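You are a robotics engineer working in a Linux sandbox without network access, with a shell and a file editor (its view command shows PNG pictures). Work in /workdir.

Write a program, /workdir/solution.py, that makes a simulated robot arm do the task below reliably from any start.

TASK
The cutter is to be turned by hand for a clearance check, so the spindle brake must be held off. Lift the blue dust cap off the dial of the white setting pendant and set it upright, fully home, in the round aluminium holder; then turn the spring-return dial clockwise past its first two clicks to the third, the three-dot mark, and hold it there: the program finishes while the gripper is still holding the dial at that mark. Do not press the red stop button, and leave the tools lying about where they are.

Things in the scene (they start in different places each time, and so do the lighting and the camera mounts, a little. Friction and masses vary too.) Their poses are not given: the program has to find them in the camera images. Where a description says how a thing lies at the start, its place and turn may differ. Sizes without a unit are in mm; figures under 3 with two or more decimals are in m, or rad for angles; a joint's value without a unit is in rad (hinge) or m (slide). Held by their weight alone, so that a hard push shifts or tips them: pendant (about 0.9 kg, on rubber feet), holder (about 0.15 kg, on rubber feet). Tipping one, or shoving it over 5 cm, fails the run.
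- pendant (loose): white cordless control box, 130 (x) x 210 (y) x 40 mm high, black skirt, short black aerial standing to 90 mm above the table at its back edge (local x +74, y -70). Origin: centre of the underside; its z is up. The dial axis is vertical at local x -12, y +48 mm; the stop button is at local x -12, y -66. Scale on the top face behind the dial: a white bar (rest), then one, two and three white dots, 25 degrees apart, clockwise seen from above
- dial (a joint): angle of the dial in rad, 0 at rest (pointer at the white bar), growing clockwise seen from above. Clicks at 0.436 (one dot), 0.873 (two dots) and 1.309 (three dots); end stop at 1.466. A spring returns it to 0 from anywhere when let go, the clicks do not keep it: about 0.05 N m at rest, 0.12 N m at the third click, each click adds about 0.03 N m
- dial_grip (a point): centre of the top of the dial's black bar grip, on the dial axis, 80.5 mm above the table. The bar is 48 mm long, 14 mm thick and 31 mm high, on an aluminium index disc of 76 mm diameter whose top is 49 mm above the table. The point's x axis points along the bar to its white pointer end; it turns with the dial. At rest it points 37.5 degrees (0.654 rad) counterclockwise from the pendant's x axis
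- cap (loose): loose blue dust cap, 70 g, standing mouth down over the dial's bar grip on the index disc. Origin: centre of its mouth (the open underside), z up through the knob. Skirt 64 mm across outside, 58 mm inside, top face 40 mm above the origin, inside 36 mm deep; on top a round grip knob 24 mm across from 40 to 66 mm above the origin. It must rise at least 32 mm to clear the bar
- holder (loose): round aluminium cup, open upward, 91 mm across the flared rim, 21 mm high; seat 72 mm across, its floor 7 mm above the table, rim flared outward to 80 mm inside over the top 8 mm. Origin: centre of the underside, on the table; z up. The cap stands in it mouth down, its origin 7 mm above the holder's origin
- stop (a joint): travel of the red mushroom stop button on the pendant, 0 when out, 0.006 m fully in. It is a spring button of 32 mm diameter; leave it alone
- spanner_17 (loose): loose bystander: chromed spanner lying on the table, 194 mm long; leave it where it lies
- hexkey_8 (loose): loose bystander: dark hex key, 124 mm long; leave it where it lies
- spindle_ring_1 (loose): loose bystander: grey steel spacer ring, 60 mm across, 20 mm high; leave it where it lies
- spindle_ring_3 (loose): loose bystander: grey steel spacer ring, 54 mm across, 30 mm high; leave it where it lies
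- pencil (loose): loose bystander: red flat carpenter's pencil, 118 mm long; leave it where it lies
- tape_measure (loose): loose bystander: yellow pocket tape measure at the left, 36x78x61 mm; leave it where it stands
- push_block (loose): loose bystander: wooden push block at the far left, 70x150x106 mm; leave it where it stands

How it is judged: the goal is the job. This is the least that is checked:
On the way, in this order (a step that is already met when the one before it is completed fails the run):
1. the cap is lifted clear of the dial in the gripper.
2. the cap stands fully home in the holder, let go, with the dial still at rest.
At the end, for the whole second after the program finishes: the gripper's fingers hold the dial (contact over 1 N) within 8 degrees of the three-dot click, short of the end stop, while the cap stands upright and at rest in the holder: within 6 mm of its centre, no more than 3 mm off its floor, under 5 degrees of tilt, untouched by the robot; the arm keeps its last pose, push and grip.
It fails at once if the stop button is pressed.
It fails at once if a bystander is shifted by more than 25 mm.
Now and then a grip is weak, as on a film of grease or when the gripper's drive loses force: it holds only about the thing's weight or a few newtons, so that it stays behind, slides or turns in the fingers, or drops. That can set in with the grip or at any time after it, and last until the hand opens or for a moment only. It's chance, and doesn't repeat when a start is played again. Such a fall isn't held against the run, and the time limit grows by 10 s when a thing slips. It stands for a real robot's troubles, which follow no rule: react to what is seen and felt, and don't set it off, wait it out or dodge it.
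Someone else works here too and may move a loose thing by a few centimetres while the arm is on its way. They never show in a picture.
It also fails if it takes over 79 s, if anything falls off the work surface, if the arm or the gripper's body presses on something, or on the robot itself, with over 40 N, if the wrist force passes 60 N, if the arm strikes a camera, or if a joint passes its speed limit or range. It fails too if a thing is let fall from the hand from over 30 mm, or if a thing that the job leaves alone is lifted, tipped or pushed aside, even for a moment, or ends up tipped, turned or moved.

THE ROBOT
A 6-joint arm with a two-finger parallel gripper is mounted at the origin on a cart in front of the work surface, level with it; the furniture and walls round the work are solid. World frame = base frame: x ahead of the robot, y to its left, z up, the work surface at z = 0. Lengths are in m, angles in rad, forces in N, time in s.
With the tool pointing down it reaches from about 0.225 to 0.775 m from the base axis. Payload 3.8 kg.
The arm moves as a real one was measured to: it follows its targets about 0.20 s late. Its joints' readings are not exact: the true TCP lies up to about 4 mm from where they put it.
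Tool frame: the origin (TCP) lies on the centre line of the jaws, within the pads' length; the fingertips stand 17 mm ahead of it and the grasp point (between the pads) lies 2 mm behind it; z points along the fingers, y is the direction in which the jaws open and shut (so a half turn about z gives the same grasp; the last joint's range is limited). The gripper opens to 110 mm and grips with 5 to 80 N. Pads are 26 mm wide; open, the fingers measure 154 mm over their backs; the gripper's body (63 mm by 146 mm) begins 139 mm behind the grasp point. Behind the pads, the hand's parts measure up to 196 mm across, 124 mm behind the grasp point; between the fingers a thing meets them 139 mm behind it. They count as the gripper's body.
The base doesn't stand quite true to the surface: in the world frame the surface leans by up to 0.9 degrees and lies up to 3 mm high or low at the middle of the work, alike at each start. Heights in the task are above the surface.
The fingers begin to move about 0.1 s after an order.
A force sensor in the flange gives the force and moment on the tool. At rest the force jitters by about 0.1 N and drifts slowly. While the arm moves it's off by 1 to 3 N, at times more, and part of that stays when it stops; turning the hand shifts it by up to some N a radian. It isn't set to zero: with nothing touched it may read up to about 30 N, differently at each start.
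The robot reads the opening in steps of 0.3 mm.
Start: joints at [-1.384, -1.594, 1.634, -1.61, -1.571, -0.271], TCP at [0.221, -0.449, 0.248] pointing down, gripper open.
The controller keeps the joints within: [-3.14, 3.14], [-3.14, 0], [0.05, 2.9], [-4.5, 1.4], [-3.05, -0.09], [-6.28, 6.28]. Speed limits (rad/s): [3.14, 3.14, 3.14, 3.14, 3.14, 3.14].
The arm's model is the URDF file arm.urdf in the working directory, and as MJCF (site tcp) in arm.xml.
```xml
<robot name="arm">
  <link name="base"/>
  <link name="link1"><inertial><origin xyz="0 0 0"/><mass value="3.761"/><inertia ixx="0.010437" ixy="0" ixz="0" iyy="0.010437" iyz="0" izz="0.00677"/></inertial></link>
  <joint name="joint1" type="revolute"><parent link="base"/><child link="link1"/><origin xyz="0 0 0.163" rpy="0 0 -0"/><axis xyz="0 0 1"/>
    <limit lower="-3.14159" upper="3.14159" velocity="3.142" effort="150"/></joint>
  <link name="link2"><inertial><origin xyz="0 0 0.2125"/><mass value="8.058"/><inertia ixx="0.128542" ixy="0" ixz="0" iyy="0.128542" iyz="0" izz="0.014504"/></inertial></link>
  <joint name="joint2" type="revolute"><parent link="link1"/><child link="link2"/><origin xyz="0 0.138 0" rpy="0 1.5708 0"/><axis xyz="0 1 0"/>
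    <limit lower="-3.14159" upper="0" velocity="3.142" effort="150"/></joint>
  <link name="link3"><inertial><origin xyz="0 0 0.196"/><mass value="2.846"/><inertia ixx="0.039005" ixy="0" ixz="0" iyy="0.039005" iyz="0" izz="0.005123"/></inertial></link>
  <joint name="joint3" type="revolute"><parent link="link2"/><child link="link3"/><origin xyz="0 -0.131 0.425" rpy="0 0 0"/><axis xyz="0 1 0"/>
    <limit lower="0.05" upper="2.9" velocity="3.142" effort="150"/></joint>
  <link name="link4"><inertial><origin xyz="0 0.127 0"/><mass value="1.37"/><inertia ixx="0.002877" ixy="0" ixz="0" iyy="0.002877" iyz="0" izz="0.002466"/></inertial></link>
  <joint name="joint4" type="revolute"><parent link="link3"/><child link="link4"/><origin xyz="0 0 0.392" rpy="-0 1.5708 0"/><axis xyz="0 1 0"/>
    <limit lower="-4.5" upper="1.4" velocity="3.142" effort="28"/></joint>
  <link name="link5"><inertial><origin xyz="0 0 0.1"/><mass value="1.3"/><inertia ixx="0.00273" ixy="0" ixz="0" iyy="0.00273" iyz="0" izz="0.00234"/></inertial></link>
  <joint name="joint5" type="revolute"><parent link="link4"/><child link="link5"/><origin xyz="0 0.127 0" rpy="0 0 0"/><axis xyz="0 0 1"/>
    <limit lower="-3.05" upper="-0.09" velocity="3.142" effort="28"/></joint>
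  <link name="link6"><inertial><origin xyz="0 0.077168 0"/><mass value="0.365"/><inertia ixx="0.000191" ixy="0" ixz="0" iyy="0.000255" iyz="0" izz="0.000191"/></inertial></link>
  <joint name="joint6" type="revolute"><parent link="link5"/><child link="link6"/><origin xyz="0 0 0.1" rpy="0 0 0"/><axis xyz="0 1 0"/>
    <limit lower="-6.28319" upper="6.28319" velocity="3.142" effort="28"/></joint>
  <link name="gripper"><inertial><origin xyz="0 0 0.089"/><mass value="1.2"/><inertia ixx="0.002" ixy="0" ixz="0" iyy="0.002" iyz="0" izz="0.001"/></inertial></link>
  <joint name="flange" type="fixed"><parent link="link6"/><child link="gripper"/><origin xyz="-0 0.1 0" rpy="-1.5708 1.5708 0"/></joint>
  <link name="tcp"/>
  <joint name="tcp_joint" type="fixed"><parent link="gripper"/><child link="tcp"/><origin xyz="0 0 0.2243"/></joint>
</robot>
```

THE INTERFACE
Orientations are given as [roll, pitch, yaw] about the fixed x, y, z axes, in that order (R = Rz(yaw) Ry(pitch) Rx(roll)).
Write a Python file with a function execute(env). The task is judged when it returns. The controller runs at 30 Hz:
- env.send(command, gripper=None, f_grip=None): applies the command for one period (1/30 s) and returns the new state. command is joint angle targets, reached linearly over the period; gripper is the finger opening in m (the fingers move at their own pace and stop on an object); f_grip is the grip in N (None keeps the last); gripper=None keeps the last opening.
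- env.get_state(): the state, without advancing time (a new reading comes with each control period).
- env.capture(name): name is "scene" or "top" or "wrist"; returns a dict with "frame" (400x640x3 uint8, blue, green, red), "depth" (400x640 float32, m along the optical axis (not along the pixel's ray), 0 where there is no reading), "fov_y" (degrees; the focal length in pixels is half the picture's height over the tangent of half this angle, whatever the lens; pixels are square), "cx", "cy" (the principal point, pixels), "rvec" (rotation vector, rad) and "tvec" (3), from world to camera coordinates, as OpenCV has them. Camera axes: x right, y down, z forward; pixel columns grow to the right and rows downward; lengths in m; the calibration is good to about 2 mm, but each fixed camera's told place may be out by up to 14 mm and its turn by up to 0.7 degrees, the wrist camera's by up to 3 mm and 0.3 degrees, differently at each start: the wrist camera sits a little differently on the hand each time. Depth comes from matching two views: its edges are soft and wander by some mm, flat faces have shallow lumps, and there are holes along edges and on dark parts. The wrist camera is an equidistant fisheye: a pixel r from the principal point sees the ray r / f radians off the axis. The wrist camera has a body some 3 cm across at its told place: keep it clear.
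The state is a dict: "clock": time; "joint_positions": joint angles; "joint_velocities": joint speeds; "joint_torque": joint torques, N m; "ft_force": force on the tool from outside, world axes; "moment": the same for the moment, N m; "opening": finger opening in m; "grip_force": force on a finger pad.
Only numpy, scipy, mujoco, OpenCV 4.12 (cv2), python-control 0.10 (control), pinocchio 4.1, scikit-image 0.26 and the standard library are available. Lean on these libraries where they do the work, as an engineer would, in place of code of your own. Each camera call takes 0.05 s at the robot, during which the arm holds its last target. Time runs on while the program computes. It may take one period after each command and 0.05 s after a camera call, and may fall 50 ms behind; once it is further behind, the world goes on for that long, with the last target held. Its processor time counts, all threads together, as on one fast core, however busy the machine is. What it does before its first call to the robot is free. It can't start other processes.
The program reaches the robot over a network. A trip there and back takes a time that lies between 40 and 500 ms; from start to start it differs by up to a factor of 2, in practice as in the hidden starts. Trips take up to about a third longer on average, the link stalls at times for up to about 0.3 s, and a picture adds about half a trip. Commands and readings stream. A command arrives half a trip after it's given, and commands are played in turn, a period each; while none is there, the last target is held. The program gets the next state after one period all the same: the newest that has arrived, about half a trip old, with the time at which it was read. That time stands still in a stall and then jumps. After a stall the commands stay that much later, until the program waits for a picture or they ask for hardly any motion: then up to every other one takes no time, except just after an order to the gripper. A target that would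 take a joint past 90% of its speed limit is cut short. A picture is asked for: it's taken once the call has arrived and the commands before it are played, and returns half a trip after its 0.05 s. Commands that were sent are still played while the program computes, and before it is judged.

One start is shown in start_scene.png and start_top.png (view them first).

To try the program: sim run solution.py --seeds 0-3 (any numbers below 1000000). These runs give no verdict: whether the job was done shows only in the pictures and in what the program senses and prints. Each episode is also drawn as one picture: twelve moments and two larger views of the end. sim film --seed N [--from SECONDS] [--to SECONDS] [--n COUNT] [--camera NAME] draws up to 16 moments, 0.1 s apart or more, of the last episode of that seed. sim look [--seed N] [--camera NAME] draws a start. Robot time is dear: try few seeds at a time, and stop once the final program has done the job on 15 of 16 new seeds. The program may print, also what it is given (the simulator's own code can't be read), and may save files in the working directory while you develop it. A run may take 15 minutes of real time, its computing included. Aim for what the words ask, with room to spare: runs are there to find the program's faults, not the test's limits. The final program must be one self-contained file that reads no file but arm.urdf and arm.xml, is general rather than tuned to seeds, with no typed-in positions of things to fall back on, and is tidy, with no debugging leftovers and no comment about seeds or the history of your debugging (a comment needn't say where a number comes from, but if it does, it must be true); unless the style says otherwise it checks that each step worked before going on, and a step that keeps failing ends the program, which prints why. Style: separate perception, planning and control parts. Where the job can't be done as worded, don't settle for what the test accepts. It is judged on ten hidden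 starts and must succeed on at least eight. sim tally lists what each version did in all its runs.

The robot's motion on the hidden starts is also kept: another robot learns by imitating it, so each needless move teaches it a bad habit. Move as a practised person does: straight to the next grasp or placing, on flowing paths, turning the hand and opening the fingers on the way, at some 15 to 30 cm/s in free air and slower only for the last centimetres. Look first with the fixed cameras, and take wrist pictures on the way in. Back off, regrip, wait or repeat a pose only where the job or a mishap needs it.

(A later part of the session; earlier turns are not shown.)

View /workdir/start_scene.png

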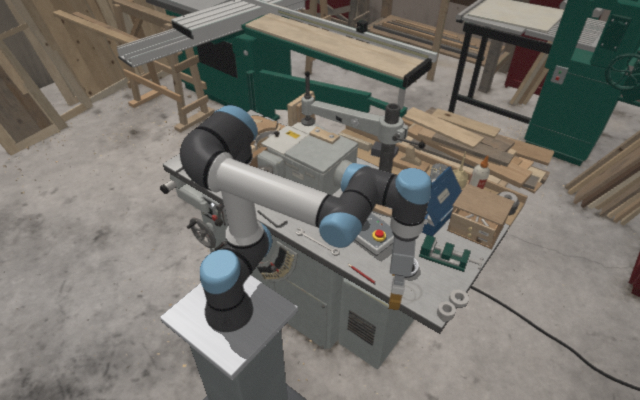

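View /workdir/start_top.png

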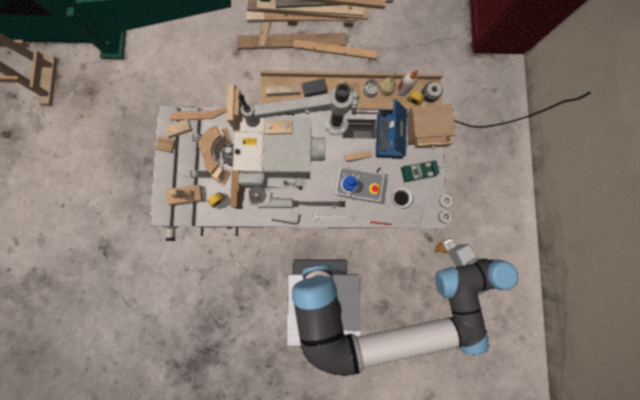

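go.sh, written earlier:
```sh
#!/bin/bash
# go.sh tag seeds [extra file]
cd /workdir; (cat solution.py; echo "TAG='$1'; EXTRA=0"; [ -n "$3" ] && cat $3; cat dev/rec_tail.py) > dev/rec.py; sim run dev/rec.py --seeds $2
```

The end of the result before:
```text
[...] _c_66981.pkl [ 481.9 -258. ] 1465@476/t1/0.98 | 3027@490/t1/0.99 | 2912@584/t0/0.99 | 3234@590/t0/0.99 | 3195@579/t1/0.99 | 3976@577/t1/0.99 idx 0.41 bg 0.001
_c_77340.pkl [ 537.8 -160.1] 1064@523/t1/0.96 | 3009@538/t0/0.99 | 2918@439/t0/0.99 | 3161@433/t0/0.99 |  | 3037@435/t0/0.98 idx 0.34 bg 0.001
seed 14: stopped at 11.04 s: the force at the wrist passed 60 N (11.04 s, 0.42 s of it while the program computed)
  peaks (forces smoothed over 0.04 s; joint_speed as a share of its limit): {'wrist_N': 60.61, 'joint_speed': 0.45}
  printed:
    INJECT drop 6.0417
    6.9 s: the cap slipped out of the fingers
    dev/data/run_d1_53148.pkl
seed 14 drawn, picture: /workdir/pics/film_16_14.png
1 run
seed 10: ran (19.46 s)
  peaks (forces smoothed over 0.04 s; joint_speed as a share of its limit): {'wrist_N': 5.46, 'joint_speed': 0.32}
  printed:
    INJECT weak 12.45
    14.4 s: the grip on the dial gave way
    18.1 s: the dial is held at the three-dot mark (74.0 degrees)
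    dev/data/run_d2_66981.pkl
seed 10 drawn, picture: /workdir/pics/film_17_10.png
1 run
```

```bash
cd /workdir; python dev/off.py dev/data/run_d1* | sed 's/array//g' | cut -c1-200; python dev/trace.py dev/data/run_d1_53148.pkl 5.8 12 3
```

View /tmp/w.png

View /workdir/pics/film_16_14.png

```text
dev/data/run_d1_53148.pkl top [ 552.6 -116.8   49. ] 38.1 [ 449. -423.    0.] mount [ -71.7   21.3 -204.1] [-2.9 -0.5  0. ]
 0.7 op 110.5 cap (([ 556.5, -133.4,   52.5]), 1.1, ([134.4, 440.2, 195.6])) H [ 448.5 -430.9    3.9] bar None [38.1  nan]
 3.4 op 51.8 cap (([ 556.4, -134.1,   53.2]), 0.5, ([ -9.6,   1. , 119. ])) H False bar None [36.5 -1. ]
 7.8 op 51.8 cap (([ 370.7, -386.2,   52.3]), 128.0, ([ 35.8,  81.9, 141.8])) H [ 447.  -430.5    3.5] bar None [36.5  nan]
 9.9 op 51.8 cap (([ 375. , -387.7,   52.4]), 131.2, ([52.3, -2.1, 64.8])) H [ 452.  -427.8    3.4] bar None [36.5  nan]
5.81 [ 526.1 -216.   171.6] [ 554.9 -137.6  164.2] yaw -143 v 9 [ 4.   4.1 -1.5] 0.09 21.1 25.0 
5.91 [ 516.5 -242.3  171.6] [ 551.8 -146.2  168.7] yaw -143 v 13 [ 4.1  5.3 -2.9] 0.09 21.1 25.0 
6.00 [ 507.  -268.6  171.6] [ 546.7 -160.3  170.4] yaw -143 v 20 [ 3.4  4.  -2.2] 0.08 21.1 25.0 
6.08 [ 500.6 -286.1  171.6] [ 541.2 -175.7  171. ] yaw -143 v 24 [ 5.1  3.6 -1.6] 0.11 21.1 25.0 ('ORDER', 0.026)
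6.11 [ 497.4 -294.9  171.6] [ 538.5 -183.3  171.1] yaw -143 v 25 [ 3.6  5.1 -3. ] 0.10 21.1 25.0 
6.19 [ 487.8 -321.2  171.6] [ 531.3 -203.6  171.4] yaw -143 v 26 [ 6.4  5.  -2.4] 0.11 21.1 25.0 
6.22 [ 484.6 -330.   171.6] [ 529.  -209.9  171.4] yaw -143 v 27 [ 5.5  3.2 -2.7] 0.12 21.1 25.0 ('ORDER', 0.0)
6.28 [ 478.3 -347.5  171.6] [ 522.9 -226.9  171.5] yaw -143 v 27 [ 3.8  4.8 -2.9] 0.12 21.1 25.0 
6.35 [ 468.7 -373.8  171.6] [ 516.7 -244.2  171.5] yaw -143 v 28 [ 1.7  3.8 -1.8] 0.09 21.1 25.0 
6.50 [ 459.6 -398.8  171.6] [ 502.5 -283.5  171.5] yaw -143 v 28 [ 4.4  3.2 -1.2] 0.09 25.6 0.0 
6.58 [ 452.7 -417.8  171.6] [ 494.6 -305.3  171.6] yaw -144 v 27 [ 4.   2.3 -0.7] 0.10 22.8 0.0 
6.69 [ 449.1 -427.7  171.6] [ 484.9 -331.6  171.6] yaw -144 v 26 [ 4.5  4.1 -0.6] 0.11 3.1 0.0 
6.80 [ 448.2 -430.2  171.6] [ 475.1 -358.7  171.7] yaw -143 v 27 [ 5.   2.6 -3.5] 0.09 0.3 0.0 
6.90 [ 448.1 -430.5  171.6] [ 466.1 -383.2  171.7] yaw -144 v 25 [ 3.4  3.  -3.1] 0.11 0.3 0.0 
6.93 [ 448.1 -430.5  171.6] [ 463.3 -390.7  171.6] yaw -144 v 23 [ 3.   2.7 -2. ] 0.11 0.3 0.0 ('ORDER', 0.052)
6.98 [ 448.1 -430.5  173.3] [ 459.5 -401.   171.6] yaw -144 v 20 [ 2.9  3.9 -1.7] 0.10 0.3 0.0 
7.08 [ 448.1 -430.5  182.3] [ 454.  -415.3  171.5] yaw -144 v 13 [ 3.4  2.1 -2. ] 0.09 0.3 0.0 
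7.18 [ 448.1 -430.5  194.5] [ 450.3 -424.6  171.5] yaw -144 v 6 [ 4.3  1.9 -1.6] 0.11 0.3 0.0 
7.30 [ 448.1 -430.5  201. ] [ 448.8 -428.6  171.8] yaw -144 v 2 [ 4.   2.8 -1.8] 0.10 11.9 0.0 
7.41 [ 448.1 -430.5  201.6] [ 448.2 -429.8  175. ] yaw -144 v 6 [ 4.5  2.5 -2.3] 0.10 45.4 0.0 
-- picture
8.07 [ 448.1 -430.5  201.5] [ 448.1 -430.6  201.5] yaw -144 v 0 [ 4.2  3.1 -1.6] 0.09 51.8 0.0 ('ORDER', 0.052)
8.13 [ 448.1 -430.2  201.1] [ 448.1 -430.5  201.5] yaw -144 v 0 [ 3.8  3.3 -1.6] 0.10 51.8 0.0 
8.22 [ 448.4 -428.   198.1] [ 448.1 -430.5  201.5] yaw -144 v 0 [ 4.   2.8 -1.8] 0.11 51.8 0.0 
8.34 [ 449.1 -423.   191.2] [ 448.1 -430.5  201.5] yaw -144 v 0 [ 4.   3.4 -1.8] 0.10 51.8 0.0 
8.43 [ 450.1 -415.4  180.9] [ 448.1 -430.5  201.4] yaw -144 v 1 [ 3.6  2.6 -1.2] 0.10 51.8 0.0 
8.53 [ 451.2 -406.9  169.2] [ 448.  -429.9  200.5] yaw -144 v 2 [ 3.3  1.9 -1.2] 0.10 51.8 0.0 
8.63 [ 452.4 -398.3  157.4] [ 448.1 -427.8  197.5] yaw -145 v 6 [ 2.3  1.5 -1.3] 0.09 51.8 0.0 
8.72 [ 453.6 -389.7  145.7] [ 448.5 -423.7  191.7] yaw -146 v 10 [ 4.1  2.3 -0.9] 0.10 51.8 0.0 
8.83 [ 454.7 -381.5  134.2] [ 449.3 -416.3  181.6] yaw -149 v 13 [3.6 1.8 0.2] 0.09 51.8 0.0 
8.90 [ 455.5 -375.2  121.3] [ 449.9 -411.   174.3] yaw -151 v 14 [3.6 1.2 0.2] 0.10 51.8 0.0 
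9.02 [ 456.  -371.9  104. ] [ 451.1 -401.2  161. ] yaw -155 v 15 [ 4.2  4.2 -1. ] 0.09 51.8 0.0 
9.12 [ 456.1 -370.9   84.3] [ 452.2 -392.7  149.5] yaw -159 v 14 [ 2.5  2.8 -2.8] 0.08 51.8 0.0 
9.22 [ 456.1 -370.9   66.9] [ 453.6 -384.8  138. ] yaw -162 v 14 [ 3.6  2.7 -1.2] 0.07 51.8 0.0 
9.32 [ 456.1 -370.9   56.6] [ 455.  -378.1  123.9] yaw -166 v 15 [ 3.9  3.3 -1.6] 0.07 51.8 0.0 
9.40 [ 456.1 -370.9   53.9] [ 455.7 -374.9  112.3] yaw -167 v 17 [ 2.9  2.2 -2.1] 0.08 51.8 0.0 
-- picture
10.02 [ 456.  -370.9   53.7] [ 456.1 -370.9   54.4] yaw -170 v 1 [ 3.2  2.6 -1.1] 0.10 51.8 0.0 
10.12 [ 454.5 -371.2   52.1] [ 456.1 -370.9   54. ] yaw -170 v 0 [ 3.2  2.8 -1.1] 0.09 51.8 0.0 
10.22 [ 450.3 -371.9   47.6] [ 456.1 -370.9   53.9] yaw -170 v 0 [ 3.1  2.8 -0.9] 0.10 51.8 0.0 
10.32 [ 443.3 -373.1   40.1] [ 456.  -370.9   53.8] yaw -170 v 0 [ 3.5  2.4 -1. ] 0.10 51.8 0.0 
10.41 [ 434.9 -374.5   31.2] [ 455.8 -371.    53.5] yaw -170 v 1 [ 3.6  2.6 -1. ] 0.08 51.8 0.0 
10.52 [ 427.2 -375.8   22.9] [ 454.3 -371.2   51.8] yaw -170 v 4 [ 3.9  2.2 -0.3] 0.10 51.8 0.0 
10.62 [ 421.9 -376.6   17.2] [ 450.7 -371.9   48. ] yaw -170 v 7 [ 3.9  2.3 -0.1] 0.10 51.8 0.0 
10.71 [ 419.5 -377.    14.7] [ 445.5 -372.8   42.3] yaw -170 v 9 [ 4.2  2.5 -1.3] 0.09 51.8 0.0 
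10.81 [ 419.1 -377.1   14.3] [ 438.5 -374.    34.9] yaw -170 v 11 [ 4.1  2.5 -1.1] 0.10 51.8 0.0 
10.89 [ 419.1 -377.1   14.3] [ 432.6 -375.1   28.5] yaw -170 v 9 [7.  4.  5.3] 0.12 51.8 3.6
```

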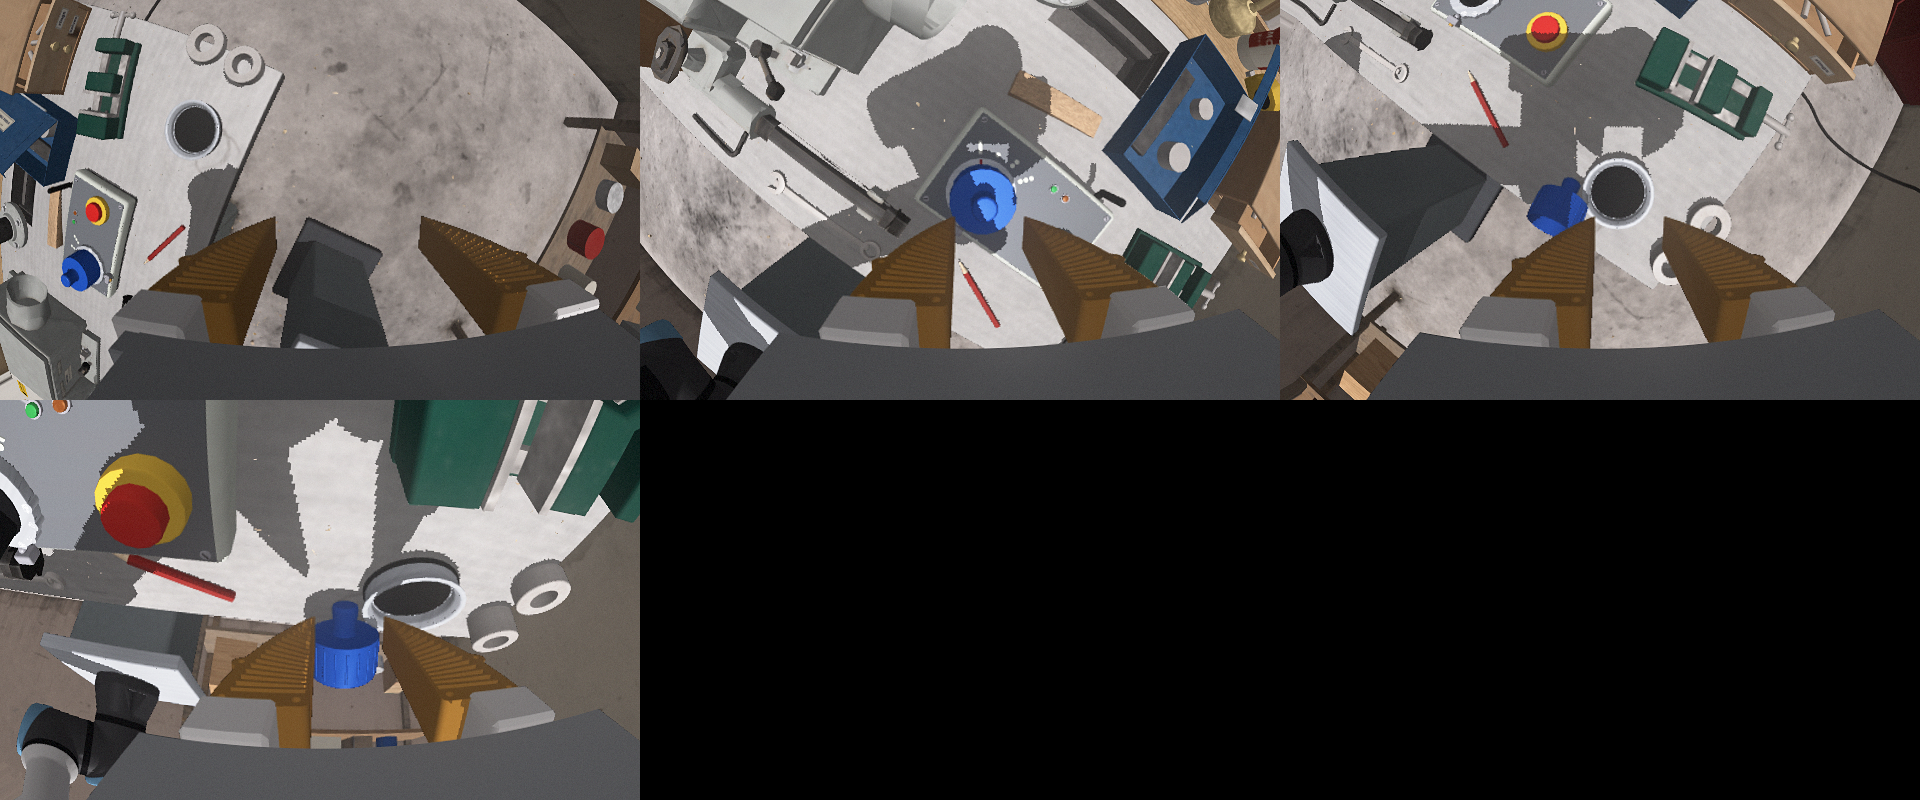

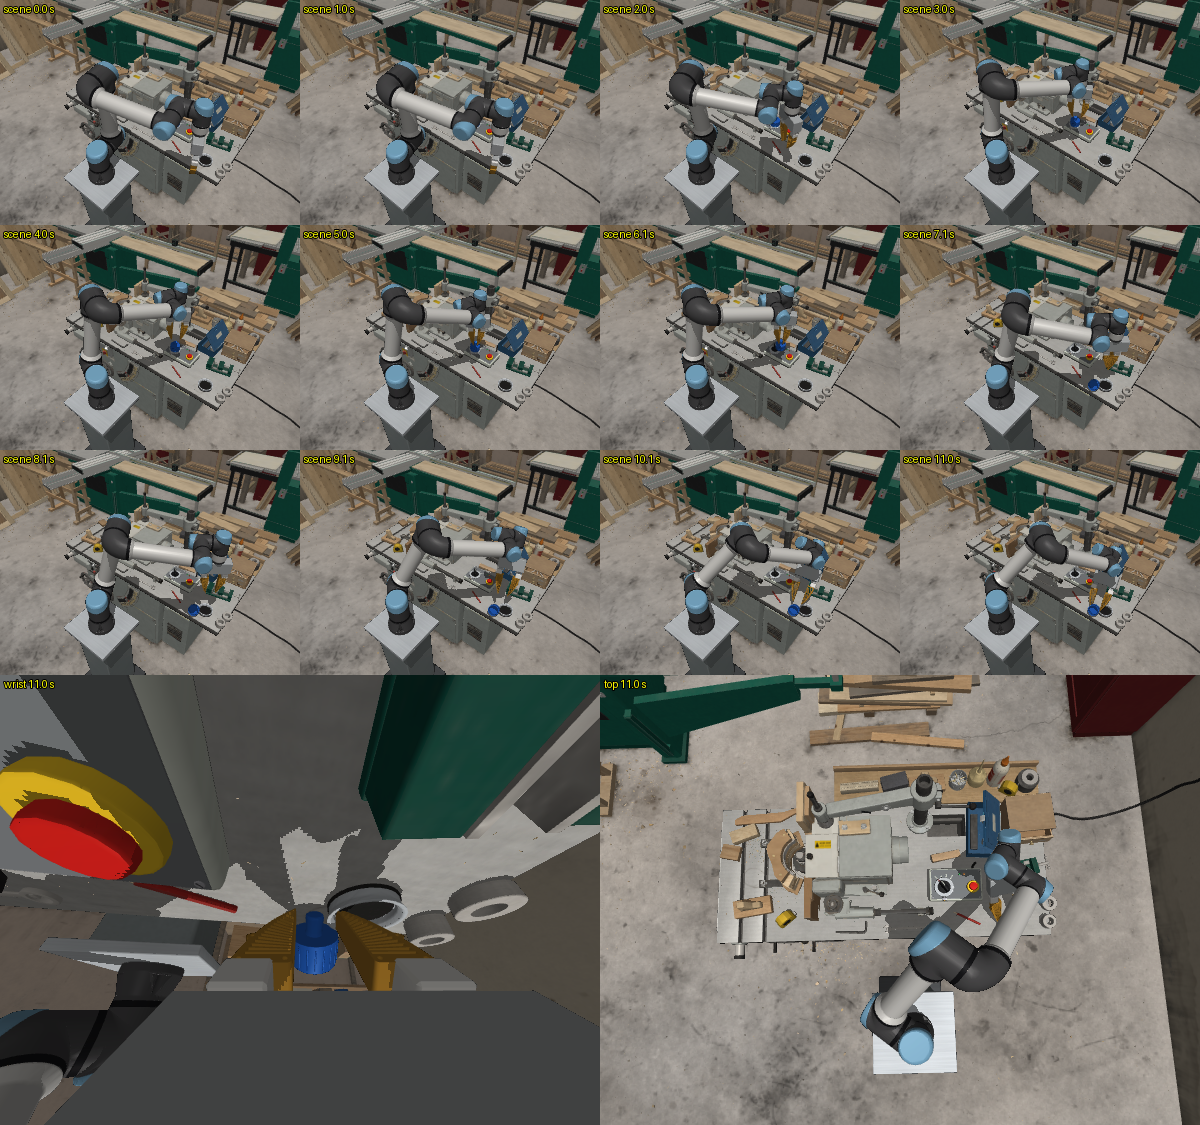

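```bash
cd /workdir; PYTHONPATH=dev python - <<'E'
from ed import *
rep('''def is_seated(''','''def free_spots(view, near):
    """Places on bare table with room for the cap, nearest first."""
    points = thinned(view.around(near, 0.25), 20000)
    offsets = np.mgrid[-8:9, -8:9, 0:1].reshape(3, -1).T * 0.025
    spots = near + offsets[np.argsort(np.linalg.norm(offsets, axis=1))]
    for spot, index in zip(spots, KDTree(points[:, :2]).query_ball_point(spots[:, :2], 0.05)):
        if len(index) < 100:
            continue
        low, level, high = np.percentile(points[index, 2], [0.5, 50, 99.5])
        seen_all_round = level_distance(points[index].mean(axis=0), spot) < 0.007
        if seen_all_round and high - low < 0.007 and abs(level) < 0.015:
            yield np.array([*spot[:2], level])


def is_seated(''')
rep("from scipy.spatial.transform","from scipy.spatial import KDTree\nfrom scipy.spatial.transform")
rep("OPENING = 0.052\n","OPENING, WIDE_OPENING = 0.052, 0.088\n")
rep("CROSSING_HEIGHT = 0.12 ","MAX_LEAN = np.radians(35)  # a cap tilted less is picked by its knob, and would settle upright\nCROSSING_HEIGHT = 0.12 ")
rep('''    return (fingers & (z < FINGERTIP)) | body | camera
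''','''    wrist = (z < -0.2) & (np.hypot(x, y) < 0.07 + margin)
    return (fingers & (z < FINGERTIP + margin / 2)) | body | camera | wrist
''')
rep("the fingers, the gripper's body and the camera.","the fingers, body, camera and wrist.")
between("def clearest(","def spun(",'''def first_clear(poses, points, arm, opening=OPENING):
    """The first pose that the arm reaches with room round the hand, if need be very little."""
    for margin in (0.006, 0.0):
        for pose in poses:
            if inside_hand(points, pose, opening, margin).sum() < 3 and arm.can_reach(pose):
                return pose
    raise JobError("there is no room for the hand, or the place is out of reach")


''')
between("def cap_grasps(","def seating_pose(",'''def knob_grasps(cap, yaw):
    """Grasps of the knob along the cap's axis, nearest to a yaw first."""
    lean = turn_between(UP, cap.axis) if cap.tilt > np.radians(4) else Rotation.identity()
    position = cap.p + (CAP_FACE + TIP_GAP + FINGERTIP) * cap.axis
    return [Pose(position, lean * pose.R) for pose in spun(pointing_down(cap.p, yaw), cap.p)]


def righting_turn(cap):
    """The rotation vector by which one grasp turns a tipped cap: far enough for it to settle
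    upright, or else, if it is upside down, onto its side."""
    angle = min(cap.tilt, np.radians(100))
    if cap.tilt - angle > MAX_LEAN:
        angle = cap.tilt - np.pi / 2
    return angle * about_z(heading(cap.axis)).apply([0, -1, 0])


def skirt_grasps(cap, hand):
    """Grasps across a tipped cap's skirt, leaning against the righting turn by about half of it."""
    downs = [pointing_down(cap.p, heading(cap.axis) + flip).R for flip in (0, np.pi)]
    downs.sort(key=lambda R: (R * hand.R.inv()).magnitude())
    return [Pose(cap.p + 0.03 * cap.axis, Rotation.from_rotvec(-share * righting_turn(cap)) * R)
            for share in (0.5, 0.4) for R in downs]


def righted_poses(hand, cap, spots):
    """Hand poses that put a cap, held by its skirt, down on one of the spots after the turn."""
    turn = Rotation.from_rotvec(righting_turn(cap))
    height = CAP_RADIUS * np.sin(Pose(cap.p, turn * cap.R).tilt) + 0.001
    return [pose for spot in spots for pose in
            spun(Pose(spot + height * UP + turn.apply(hand.p - cap.p), turn * hand.R), spot)]


''')
between("def path_to_grasp(","def path_to_seat(",'''def path_to_grasp(start, grasp, speed=APPROACH_SPEED):
    """From a look pose to a grasp; a large correction is made before the fingers go in."""
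    path = Path(start)
    offset = grasp.inv() * start
    if offset.R.magnitude() > 0.4:
        path = lift_and_cross(start, backed_off(grasp))
    elif np.hypot(*offset.p[:2]) > 0.008 or offset.R.magnitude() > 0.15:
        path.to(backed_off(grasp))
    return path.to(grasp, speed, overlap=0.3)


''')
rep('''            self.scene = obstacles(view, cap, self.robot.state["opening"])
        return cap is not None
''','''            self.update_scene(view)
        return cap is not None

    def update_scene(self, view):
        """Low things are taken from the newest view; tall ones are also remembered."""
        tall = self.scene[self.scene[:, 2] > 0.07]
        self.scene = np.r_[thinned(tall, 15000), obstacles(view, self.cap, self.robot.state["opening"])]
''')
rep('''        self.scene = obstacles(view, self.cap, self.robot.state["opening"])
        self.update_holder''','''        self.update_scene(view)
        self.update_holder''')
rep("        self.camera = self.cap = self.holder = self.dial = self.scene = None\n","        self.camera = self.cap = self.holder = self.dial = None\n        self.scene = np.empty((0, 3))\n")
between("    def move_cap(","    def grasp_cap(",'''    def move_cap(self):
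        if self.cap.tilt > MAX_LEAN:
            self.report(self.right_cap() or "the tipped cap has been turned")
        else:
            problem = self.grasp_cap() or self.carry_cap() or self.seat_cap() or self.release_cap()
            if not problem:
                return True
            self.report(problem)
        self.search_cap()
        return is_seated(self.cap, self.holder)

    def right_cap(self):
        """Take a tipped cap by its skirt, turn it and put it down on bare table."""
        robot = self.robot
        robot.open(WIDE_OPENING)
        view = self.look_around(self.cap.p)
        if not self.update_cap(view, self.SEARCH):
            return "the cap is not where it was"
        spots = list(islice(free_spots(view, self.cap.p), 12))
        grasp = first_clear(skirt_grasps(self.cap, robot.target), self.scene, self.arm, WIDE_OPENING)
        place = first_clear(righted_poses(grasp, self.cap, spots), self.scene, self.arm, WIDE_OPENING)
        robot.follow(lift_and_cross(robot.target, backed_off(grasp)))
        if not robot.approach(path_to_grasp(robot.target, grasp, SEATING_SPEED), settle=0.1):
            return "the fingers bumped into something on the way to the cap"
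        if not robot.close_on(2 * CAP_RADIUS, self.CAP_GRIP):
            return "no firm grip on the cap's skirt"
        self.cap = place * (grasp.inv() * self.cap)
        if not robot.follow(lift_and_cross(grasp, place.shifted(0.025 * UP)), trouble=robot.is_empty):
            return "the cap slipped out of the fingers"
        robot.approach(Path(robot.target).to(place, SEATING_SPEED / 2), robot.LAG)
        robot.open(WIDE_OPENING)
        robot.wait(0.3)
        robot.follow(Path(robot.target).to(backed_off(robot.target, 0.08)))
        return None

    def knob_grasp(self):
        return first_clear(knob_grasps(self.cap, self.dial.rest + np.pi), self.scene, self.arm)

''')
rep('''        if not self.update_cap(view, self.SEARCH):
            return "the cap is not where it was"
        if abs(''','''        if not self.update_cap(view, self.SEARCH) or self.cap.tilt > MAX_LEAN:
            return "the cap is not where it was"
        if abs(''')
rep('''        seat = clearest(spun(seating_pose(robot.target, self.cap, self.holder), self.holder),
                        self.scene, self.arm)''','''        seat = first_clear(spun(seating_pose(robot.target, self.cap, self.holder), self.holder),
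                           self.scene, self.arm)''')
rep("from functools import lru_cache\n","from functools import lru_cache\nfrom itertools import islice\n")
rep("    TRIES = 4\n","    TRIES = 5\n")
rep('''        robot.open()
        robot.follow(lift_and_cross(robot.target, robot.target.shifted(0.03 * UP)))
        if (self.update_cap(self.look(), np.inf)
                or self.update_cap(self.look_around(self.cap.p), np.inf)):
            return
''','''        robot.open(max(OPENING, robot.state["opening"] + 0.01))
        if self.update_cap(self.look_around(self.cap.p), np.inf):
            return
''')
save()
E
cat > dev/an9.py <<'E'
import sys;sys.path.insert(0,'dev')
from off import *
for fn in sorted(glob.glob('dev/data/run_[abc]*')):
    log,caps=pickle.load(open(fn,'rb'));c=caps[0][2];v=View(c,told_camera_pose(c));d=spot_pendant(v)
    hsv=cv2.cvtColor(v.frame,cv2.COLOR_BGR2HSV).reshape(-1,3)[v.index];k=(level_distance(v.points,d.p)<.028)&(v.points[:,2]>.06)
    red=v.coloured(-8,8,120);red=red[(red[:,2]>.025)&(red[:,2]<.1)&(level_distance(red,d.p)<.15)]
    log,W,arm,cam,d2,h=load(fn);w=cam.view(W[1][2]);cap=find_cap(w,Pose(d.p,Rotation.identity()),.08);dd=dial_at_rest(w,cap.p)
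    w0=cam.view(W[0][2]);sc=np.r_[obstacles(w0,cap,.11),obstacles(w,cap,.052)]
    g=knob_grasps(cap,d.rest+np.pi)[0];hh=find_holder(cam.view(W[2][2]),h,.08);st=seating_pose(g,cap,hh)
    print(fn[-10:],np.percentile(hsv[k][:,:2],[5,50],axis=0).ravel(),[len(x) for x in cap_clusters(v,20)],len(red),'yaw err',dd and np.degrees(wrap(dd.rest-d.rest)).round(1),'hits',[[int(inside_hand(sc,p,OPENING,m).sum()) for m in (.006,.02)] for p in (g,st)])
E
python dev/an9.py
```

```text
_10324.pkl [110.  131.1 111.  185.5] [175] 22 yaw err 0.3 hits [[0, 0], [0, 0]]
a_7010.pkl [109.  160.9 109.  179. ] [180] 22 yaw err 1.2 hits [[0, 0], [0, 11]]
_15417.pkl [108.  162.5 109.  183. ] [187] 22 yaw err 0.0 hits [[0, 0], [0, 0]]
_32360.pkl [109.  149.4 110.  176. ] [174] 23 yaw err -0.6 hits [[0, 0], [0, 0]]
_80667.pkl [109.  106.8 110.  163. ] [160] 25 yaw err -0.6 hits [[0, 0], [0, 0]]
_11726.pkl [110.  120.3 110.  151. ] [166] 23 yaw err -1.7 hits [[0, 0], [0, 0]]
_36664.pkl [110.  145.2 110.  194. ] [197] 23 yaw err -1.1 hits [[0, 0], [0, 3]]
_51746.pkl [110. 113. 110. 159.] [179] 27 yaw err 0.0 hits [[0, 0], [0, 0]]
_53148.pkl [109.  155.1 110.  184. ] [180] 26 yaw err -0.6 hits [[0, 0], [0, 0]]
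_55521.pkl [108.5 149.4 109.  163. ] [165] 22 yaw err 0.9 hits [[0, 0], [0, 0]]
_63165.pkl [109.5 112.2 110.  185. ] [178] 23 yaw err -1.9 hits [[0, 0], [0, 0]]
_66981.pkl [110.  127.5 110.  156. ] [166] 23 yaw err -0.8 hits [[0, 0], [0, 0]]
_77340.pkl [107. 118. 108. 137.] [87] 25 yaw err 4.4 hits [[0, 0], [0, 0]]
```

```bash
cd /workdir; cat > dev/an10.py <<'E'
import sys;sys.path.insert(0,'dev')
from off import *
for fn in sorted(glob.glob('dev/data/run_[abc]*')):
    log,caps=pickle.load(open(fn,'rb'));c=caps[0][2];v=View(c,told_camera_pose(c));d=spot_pendant(v)
    log,W,arm,cam,d2,h=load(fn);o=''
    for vv in (v,cam.view(W[0][2]),cam.view(W[1][2])):
        col=vv.frame.reshape(-1,3)[vv.index];P=vv.points
        t=np.median(col[(abs(P[:,2])<.015)&(np.hypot(P[:,0],P[:,1])<.775)],0)
        for g in (np.ones(3),t.min()/t):
            hsv=cv2.cvtColor(np.uint8(col*g+.5)[None],cv2.COLOR_BGR2HSV_FULL)[0]*[180/256,1,1];b=(hsv[:,0]>95)&(hsv[:,0]<125)&(hsv[:,1]>80)
            k=b&(level_distance(P,d.p)<.06)&(P[:,2]>.06);x=b&(P[:,0]>.68)&(P[:,0]<.9)&(P[:,2]>0)
            o+=' %.1f/%s'%(np.median(hsv[k,0]),'%.1f'%np.median(hsv[x,0]) if x.sum()>9 else '  -  ')
        o+=' |'
    print(fn[-10:],o,t)
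E
python dev/an10.py
```

```text
_10324.pkl  110.4/105.5 111.1/105.5 | 111.1/106.2 111.1/105.5 | 111.1/105.5 111.1/105.5 | [188. 188. 191.]
a_7010.pkl  109.7/104.8 109.7/105.5 | 110.4/105.5 110.4/106.2 | 111.8/106.2 111.8/106.2 | [207. 212. 219.]
_15417.pkl  109.0/105.5 109.0/105.5 | 109.7/106.2 109.7/106.2 | 110.4/106.9 110.4/106.9 | [216. 216. 218.]
_32360.pkl  109.7/105.5 109.7/105.5 | 109.7/105.5 109.7/105.5 | 110.4/106.2 110.4/106.2 | [235. 238. 240.]
_80667.pkl  110.4/106.2 109.7/105.5 | 110.4/105.5 110.4/105.5 | 110.4/105.5 110.4/105.5 | [213. 215. 216.]
_11726.pkl  110.4/106.2 110.4/106.9 | 109.7/104.8 110.4/105.5 | 109.7/104.8 109.7/105.5 | [195. 204. 210.]
_36664.pkl  110.4/105.5 110.4/105.5 | 110.4/106.2 110.4/106.2 | 111.1/106.2 110.4/106.2 | [177. 176. 180.]
_51746.pkl  110.4/106.2 110.4/106.2 | 111.1/106.2 111.1/106.2 | 111.1/106.2 111.1/106.2 | [215. 214. 214.]
_53148.pkl  109.7/105.5 109.7/105.5 | 110.4/106.2 110.4/106.2 | 111.1/106.2 111.1/106.2 | [200. 201. 205.]
_55521.pkl  109.0/105.5 109.0/105.5 | 111.1/106.2 110.4/106.2 | 111.1/106.2 111.1/105.5 | [220. 217. 217.]
_63165.pkl  109.7/105.5 109.7/105.5 | 111.1/106.2 111.1/106.2 | 111.8/106.9 111.8/106.9 | [208. 208. 210.]
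_66981.pkl  110.4/106.2 109.7/105.5 | 110.4/105.5 110.4/105.5 | 109.7/105.5 110.4/105.5 | [184. 190. 193.]
_77340.pkl  108.3/106.9 108.3/106.9 | 113.2/106.9 113.2/106.9 | 112.5/106.2 112.5/106.2 | [199. 200. 201.]
```

```bash
cd /workdir; PYTHONPATH=dev python - <<'E'
from ed import *
rep('''def cap_clusters(view, min_points):
    blue = view.coloured(108, 118, 100)
''','''def cap_clusters(view, min_points, strict):
    """Blue patches of the cap's size. The strict hue range leaves out greener blues, which other
    things have, but which the cap can also take on in strong light."""
    blue = view.coloured(108 if strict else 104, 118, 90)
''')
rep("cap_clusters(view, 40)","cap_clusters(view, 40, strict=False)")
rep("cap_clusters(View(picture, told_camera_pose(picture)), 30)","cap_clusters(View(picture, told_camera_pose(picture)), 30, strict=True)")
rep('''def find_cap(view, expected, within):''','''def find_cap(view, expected, within, strict=True):''')
rep("cap_clusters(view, 250)","cap_clusters(view, 250, strict)")
rep('''        if agreement > 0.82:
            return cap
    return None
''','''        if agreement > 0.82:
            return cap
    return find_cap(view, expected, min(within, 0.06), strict=False) if strict else None
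''')
save()
E
python dev/an9.py 2>&1 | head -0; sed -i 's/cap_clusters(v,20)/cap_clusters(v,20,False)/' dev/an9.py; python dev/an9.py | cut -c1-140
(cat dev/inj.py; echo "_inject('cap',50)") > /tmp/i1.py; dev/go.sh d3 14 /tmp/i1.py
```

```text
_10324.pkl [110.  131.1 111.  185.5] [181, 27] 22 yaw err -0.2 hits [[0, 0], [0, 0]]
a_7010.pkl [109. 160. 109. 179.] [187, 23] 22 yaw err 0.8 hits [[0, 0], [0, 11]]
_15417.pkl [108.  150.5 109.  183. ] [190] 22 yaw err -0.2 hits [[0, 0], [0, 0]]
_32360.pkl [109.  149.4 110.  176. ] [177] 23 yaw err -0.6 hits [[0, 0], [0, 0]]
_80667.pkl [109.  106.8 110.  163. ] [162] 25 yaw err -0.6 hits [[0, 0], [0, 0]]
_11726.pkl [110. 125. 110. 151.] [173] 23 yaw err -1.5 hits [[0, 0], [0, 0]]
_36664.pkl [110.  148.4 110.  194. ] [205, 40] 23 yaw err -0.3 hits [[0, 0], [0, 5]]
_51746.pkl [110.  103.4 110.  159. ] [187] 27 yaw err -0.2 hits [[0, 0], [0, 0]]
_53148.pkl [109. 155. 110. 184.] [189, 52] 26 yaw err -0.7 hits [[0, 0], [0, 0]]
_55521.pkl [108.5 148.6 109.  163. ] [171] 22 yaw err 0.9 hits [[0, 0], [0, 0]]
_63165.pkl [109.5 120.  110.  185. ] [187, 46] 23 yaw err -1.8 hits [[0, 0], [0, 0]]
_66981.pkl [110.  128.1 110.  156. ] [173] 23 yaw err -0.3 hits [[0, 0], [0, 0]]
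_77340.pkl [107.   83.1 108.  137. ] [166] 25 yaw err 0.8 hits [[0, 0], [0, 0]]
seed 14: ran (11.11 s, 0.28 s of it while the program computed)
  peaks (forces smoothed over 0.04 s; joint_speed as a share of its limit): {'wrist_N': 2.41, 'joint_speed': 0.19}
  printed:
    INJECT drop 5.9167
    6.7 s: the cap slipped out of the fingers
    stopped: there is no room for the hand, or the place is out of reach
    dev/data/run_d3_53148.pkl
seed 14 drawn, picture: /workdir/pics/film_18_14.png
1 run
```

```bash
cd /workdir; python dev/off.py dev/data/run_d3* | sed 's/array//g' | cut -c1-200; cat > dev/an11.py <<'E'
import sys;sys.path.insert(0,'dev')
from off import *
log,W,arm,cam,d,h=load(sys.argv[1]);arm.joints=log[-1][0]
sc=np.empty((0,3));cap=Pose(d.p,Rotation.identity())
for w in W[:int(sys.argv[2])]:
    v=cam.view(w[2]);cap=find_cap(v,cap,np.inf) or cap;sc=np.r_[thinned(sc[sc[:,2]>.07],15000),obstacles(v,cap,w[3]['opening'])]
print(cap.p*1e3,np.degrees([cap.tilt,heading(cap.axis)]))
spots=list(free_spots(v,cap.p));print(len(spots),np.array(spots[:12])*1e3)
for g in skirt_grasps(cap,v.hand):
    k=inside_hand(sc,g,WIDE_OPENING,0)
    print(g.p*1e3,g.axis*100,arm.can_reach(g),[int(inside_hand(sc,g,WIDE_OPENING,m).sum()) for m in(.006,0)],sc[k][:4]*1e3,g.local(sc[k])[:4]*1e3)
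    print([(int(inside_hand(sc,p,WIDE_OPENING,.006).sum()),arm.can_reach(p)) for p in righted_poses(g,cap,spots[:2])])
E
python dev/an11.py dev/data/run_d3* 9
```

View /tmp/w.png

```text
dev/data/run_d3_53148.pkl top [ 552.5 -116.8   49. ] 38.2 [ 449. -423.    0.] mount [ -71.7   21.3 -204.1] [-2.9 -0.5  0. ]
 0.7 op 110.5 cap (([ 556.7, -133.3,   52.6]), 0.8, ([134.4, 440.4, 195.5])) H [ 448.5 -430.9    3.9] bar None [38.2  nan]
 3.3 op 51.8 cap (([ 557.2, -135.1,   53.3]), 1.0, ([ -9.4,  -0.3, 119.1])) H False bar None [37.5 -5. ]
 8.2 op 51.8 cap (([ 358.7, -400.3,   33.3]), 89.4, ([  4.2,  78.3, 186.5])) H [ 446.6 -430.8    3.5] bar None [37.5  nan]
 9.6 op 88.0 cap (([ 357.6, -400.9,   32.9]), 89.3, ([-53.1,   9.2, 187.4])) H [ 447.4 -430.7    3.1] bar None [37.5  nan]
[ 357.6 -400.9   32.9] [89.3 25.3]
4 [[ 432.6 -325.9    1.7]
 [ 457.6 -325.9    2. ]
 [ 507.6 -350.9    2.6]
 [ 532.6 -475.9    3.5]]
[ 384.7 -388.1   33.3] [-63.5 -30.  -71.1] True [14, 4] [[ 407.  -425.9   21.2]
 [ 407.5 -428.6   22.8]
 [ 404.8 -427.4   22.5]
 [ 404.6 -431.3   20.8]] [[-11.3 -43.7   5.8]
 [ -9.7 -46.4   5.2]
 [ -8.6 -44.1   6.7]
 [ -8.4 -47.5   9.3]]
[(0, True), (0, True), (0, True), (0, True), (0, True), (0, True), (0, True), (0, True), (0, True), (0, True), (0, True), (0, True), (0, True), (0, True), (0, True), (0, True), (0, True), (11, True)]
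[ 384.7 -388.1   33.3] [-63.5 -30.  -71.1] True [14, 4] [[ 407.  -425.9   21.2]
 [ 407.5 -428.6   22.8]
 [ 404.8 -427.4   22.5]
 [ 404.6 -431.3   20.8]] [[11.3 43.7  5.8]
 [ 9.7 46.4  5.2]
 [ 8.6 44.1  6.7]
 [ 8.4 47.5  9.3]]
[(0, True), (0, True), (0, True), (0, True), (0, True), (0, True), (0, True), (0, True), (0, True), (0, True), (0, True), (0, True), (0, True), (0, True), (0, True), (0, True), (0, True), (11, True)]
[ 384.7 -388.1   33.3] [-52.8 -25.  -81.2] True [15, 4] [[ 407.  -425.9   21.2]
 [ 407.5 -428.6   22.8]
 [ 404.8 -427.4   22.5]
 [ 404.6 -431.3   20.8]] [[-10.3 -43.7   7.5]
 [ -8.8 -46.4   6.6]
 [ -7.4 -44.1   8. ]
 [ -6.9 -47.5  10.5]]
[(1, True), (0, True), (0, True), (0, True), (0, True), (0, True), (0, True), (0, True), (0, True), (0, True), (0, True), (0, True), (0, True), (0, True), (0, True), (0, True), (0, True), (15, True)]
[ 384.7 -388.1   33.3] [-52.8 -25.  -81.2] True [15, 4] [[ 407.  -425.9   21.2]
 [ 407.5 -428.6   22.8]
 [ 404.8 -427.4   22.5]
 [ 404.6 -431.3   20.8]] [[10.3 43.7  7.5]
 [ 8.8 46.4  6.6]
 [ 7.4 44.1  8. ]
 [ 6.9 47.5 10.5]]
[(1, True), (0, True), (0, True), (0, True), (0, True), (0, True), (0, True), (3, True), (0, True), (0, True), (0, True), (0, True), (0, True), (0, True), (0, True), (0, True), (1, True), (15, True)]
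```

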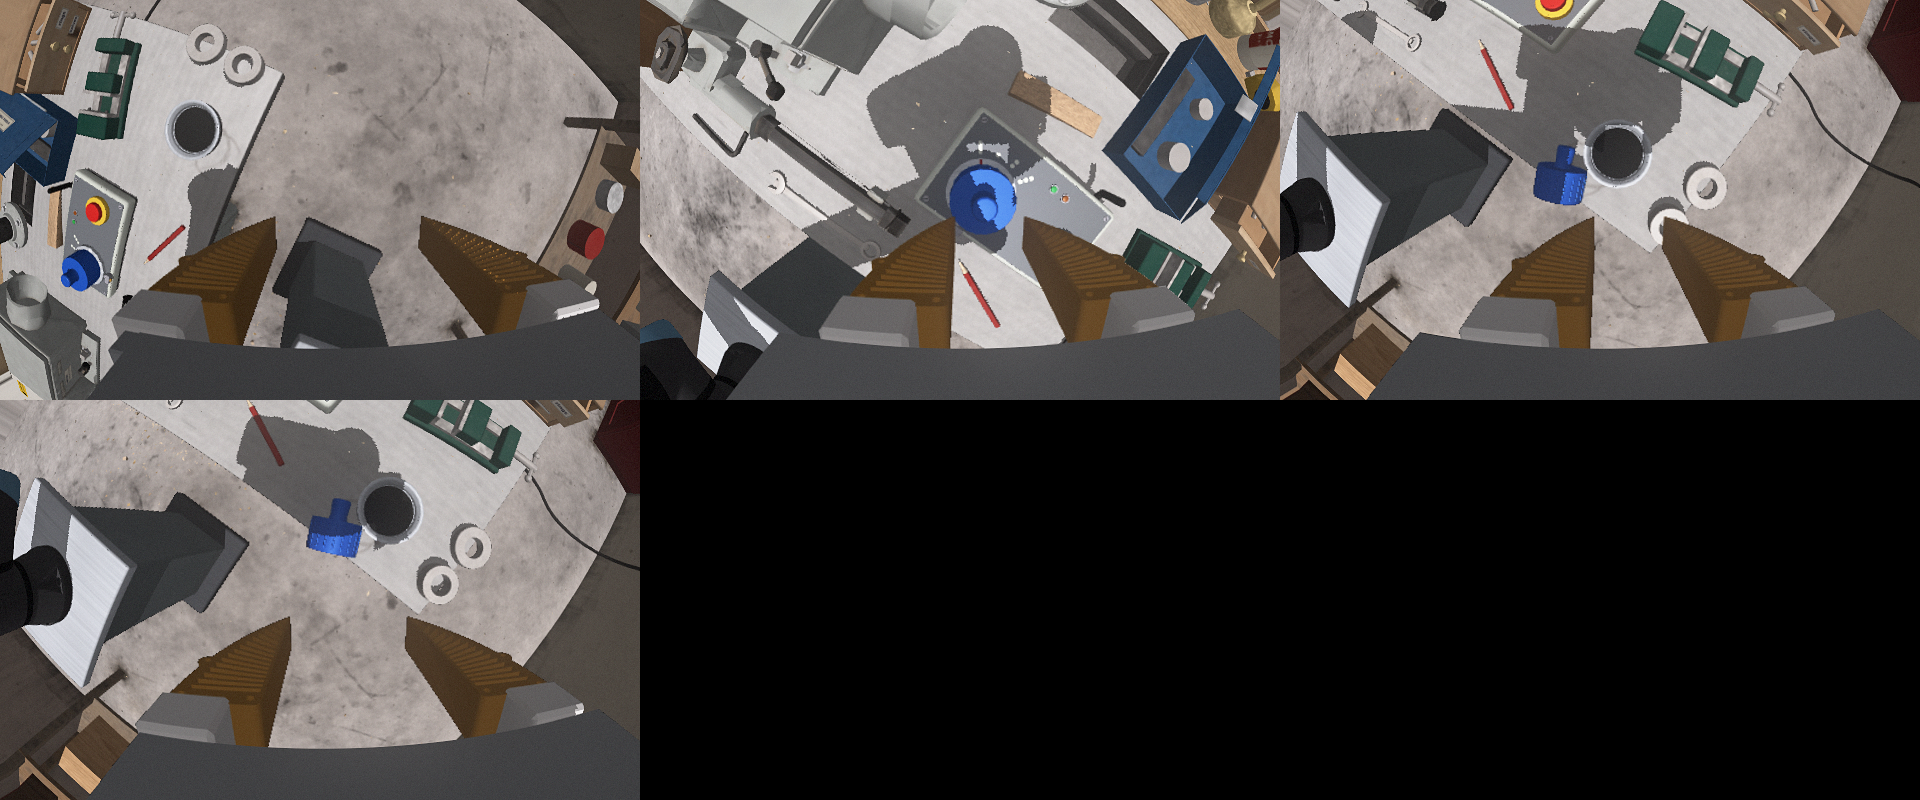

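```bash
cd /workdir; PYTHONPATH=dev python - <<'E'
from ed import *
rep('''    return [Pose(cap.p + 0.03 * cap.axis, Rotation.from_rotvec(-share * righting_turn(cap)) * R)
            for share in (0.5, 0.4) for R in downs]
''','''    grasps = [Pose(cap.p + 0.03 * cap.axis, Rotation.from_rotvec(-share * righting_turn(cap)) * R)
              for share in (0.5, 0.4) for R in downs]
    return grasps + [backed_off(grasp, 0.012) for grasp in grasps]
''')
rep("0.052, 0.088","0.052, 0.082")
between("        robot.open(WIDE_OPENING)\n        view = self.look_around","        if not robot.approach(path_to_grasp(robot.target, grasp, SEATING",'''        spots = list(islice(free_spots(self.cap_view, self.cap.p), 12))
        robot.open(WIDE_OPENING)
        robot.follow(lift_and_cross(robot.target, backed_off(self.skirt_grasp())))
        scene = self.scene
        if not self.update_cap(self.look(), self.SEARCH) or self.cap.tilt < MAX_LEAN:
            return "the cap is not where it was"
        self.scene = np.r_[scene, self.scene]
        grasp = self.skirt_grasp()
        place = first_clear(righted_poses(grasp, self.cap, spots), self.scene, self.arm, WIDE_OPENING)
''')
rep('''    def knob_grasp(self):''','''    def skirt_grasp(self):
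        return first_clear(skirt_grasps(self.cap, self.robot.target), self.scene, self.arm, WIDE_OPENING)

    def knob_grasp(self):''')
rep('''            self.cap = cap
            self.update_scene(view)''','''            self.cap, self.cap_view = cap, view
            self.update_scene(view)''')
rep("self.camera = self.cap = self.holder","self.camera = self.cap = self.cap_view = self.holder")
rep("spots[:, :2], 0.05)","spots[:, :2], 0.047)")
save()
E
python dev/an11.py dev/data/run_d3* 3 | grep -v '^ \[' | cut -c1-100
dev/go.sh d4 14 /tmp/i1.py; (cat dev/inj.py; echo "_inject('cap',37)") > /tmp/i3.py; dev/go.sh d5 11 /tmp/i3.py
```

```text
[ 358.7 -400.3   33.3] [89.4 25.3]
5 [[ 433.7 -325.3    2.1]
[ 385.8 -387.5   33.6] [-63.6 -30.1 -71.1] True [15, 6] [[ 406.9 -418.4   23.9]
[(0, True), (0, True), (0, True), (0, True), (0, True), (0, True), (0, True), (0, True), (0, True), 
[ 385.8 -387.5   33.6] [-63.6 -30.1 -71.1] True [15, 6] [[ 406.9 -418.4   23.9]
[(0, True), (0, True), (0, True), (0, True), (0, True), (0, True), (0, True), (0, True), (0, True), 
[ 385.8 -387.5   33.6] [-52.8 -25.  -81.2] True [15, 6] [[ 408.5 -418.8   21.6]
[(0, True), (0, True), (0, True), (0, True), (0, True), (0, True), (0, True), (0, True), (0, True), 
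[ 385.8 -387.5   33.6] [-52.8 -25.  -81.2] True [15, 6] [[ 408.5 -418.8   21.6]
[(0, True), (0, True), (0, True), (0, True), (0, True), (0, True), (0, True), (5, True), (0, True), 
[ 393.5 -383.9   42.1] [-63.6 -30.1 -71.1] True [11, 2] [[ 406.9 -418.4   23.9]
[(0, True), (0, True), (0, True), (0, True), (0, True), (0, True), (0, True), (0, True), (0, True), 
[ 393.5 -383.9   42.1] [-63.6 -30.1 -71.1] True [11, 2] [[ 406.9 -418.4   23.9]
[(0, True), (0, True), (0, True), (0, True), (0, True), (0, True), (0, True), (0, True), (0, True), 
[ 392.2 -384.5   43.3] [-52.8 -25.  -81.2] True [7, 1] [[ 406.9 -418.4   23.9]] [[-10.4 -37.   16.5]
[(0, True), (0, True), (0, True), (0, True), (0, True), (0, True), (0, True), (0, True), (0, True), 
[ 392.2 -384.5   43.3] [-52.8 -25.  -81.2] True [7, 1] [[ 406.9 -418.4   23.9]] [[10.4 37.  16.5]]
[(0, True), (0, True), (0, True), (0, True), (0, True), (0, True), (0, True), (0, True), (0, True), 
seed 14: ran (22.68 s, 0.05 s of it while the program computed)
  peaks (forces smoothed over 0.04 s; joint_speed as a share of its limit): {'wrist_N': 13.46, 'joint_speed': 0.32}
  printed:
    5.8 s: the cap slipped out of the fingers
    21.3 s: the dial is held at the three-dot mark (74.0 degrees)
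    dev/data/run_d4_53148.pkl
seed 14 drawn, picture: /workdir/pics/film_19_14.png
1 run
seed 11: ran (9.06 s, 0.15 s of it while the program computed)
  peaks (forces smoothed over 0.04 s; joint_speed as a share of its limit): {'wrist_N': 1.89, 'joint_speed': 0.21}
  printed:
    INJECT drop 4.925
    5.8 s: the cap slipped out of the fingers
    stopped: there is no room for the hand, or the place is out of reach
    dev/data/run_d5_36664.pkl
seed 11 drawn, picture: /workdir/pics/film_20_11.png
1 run
```

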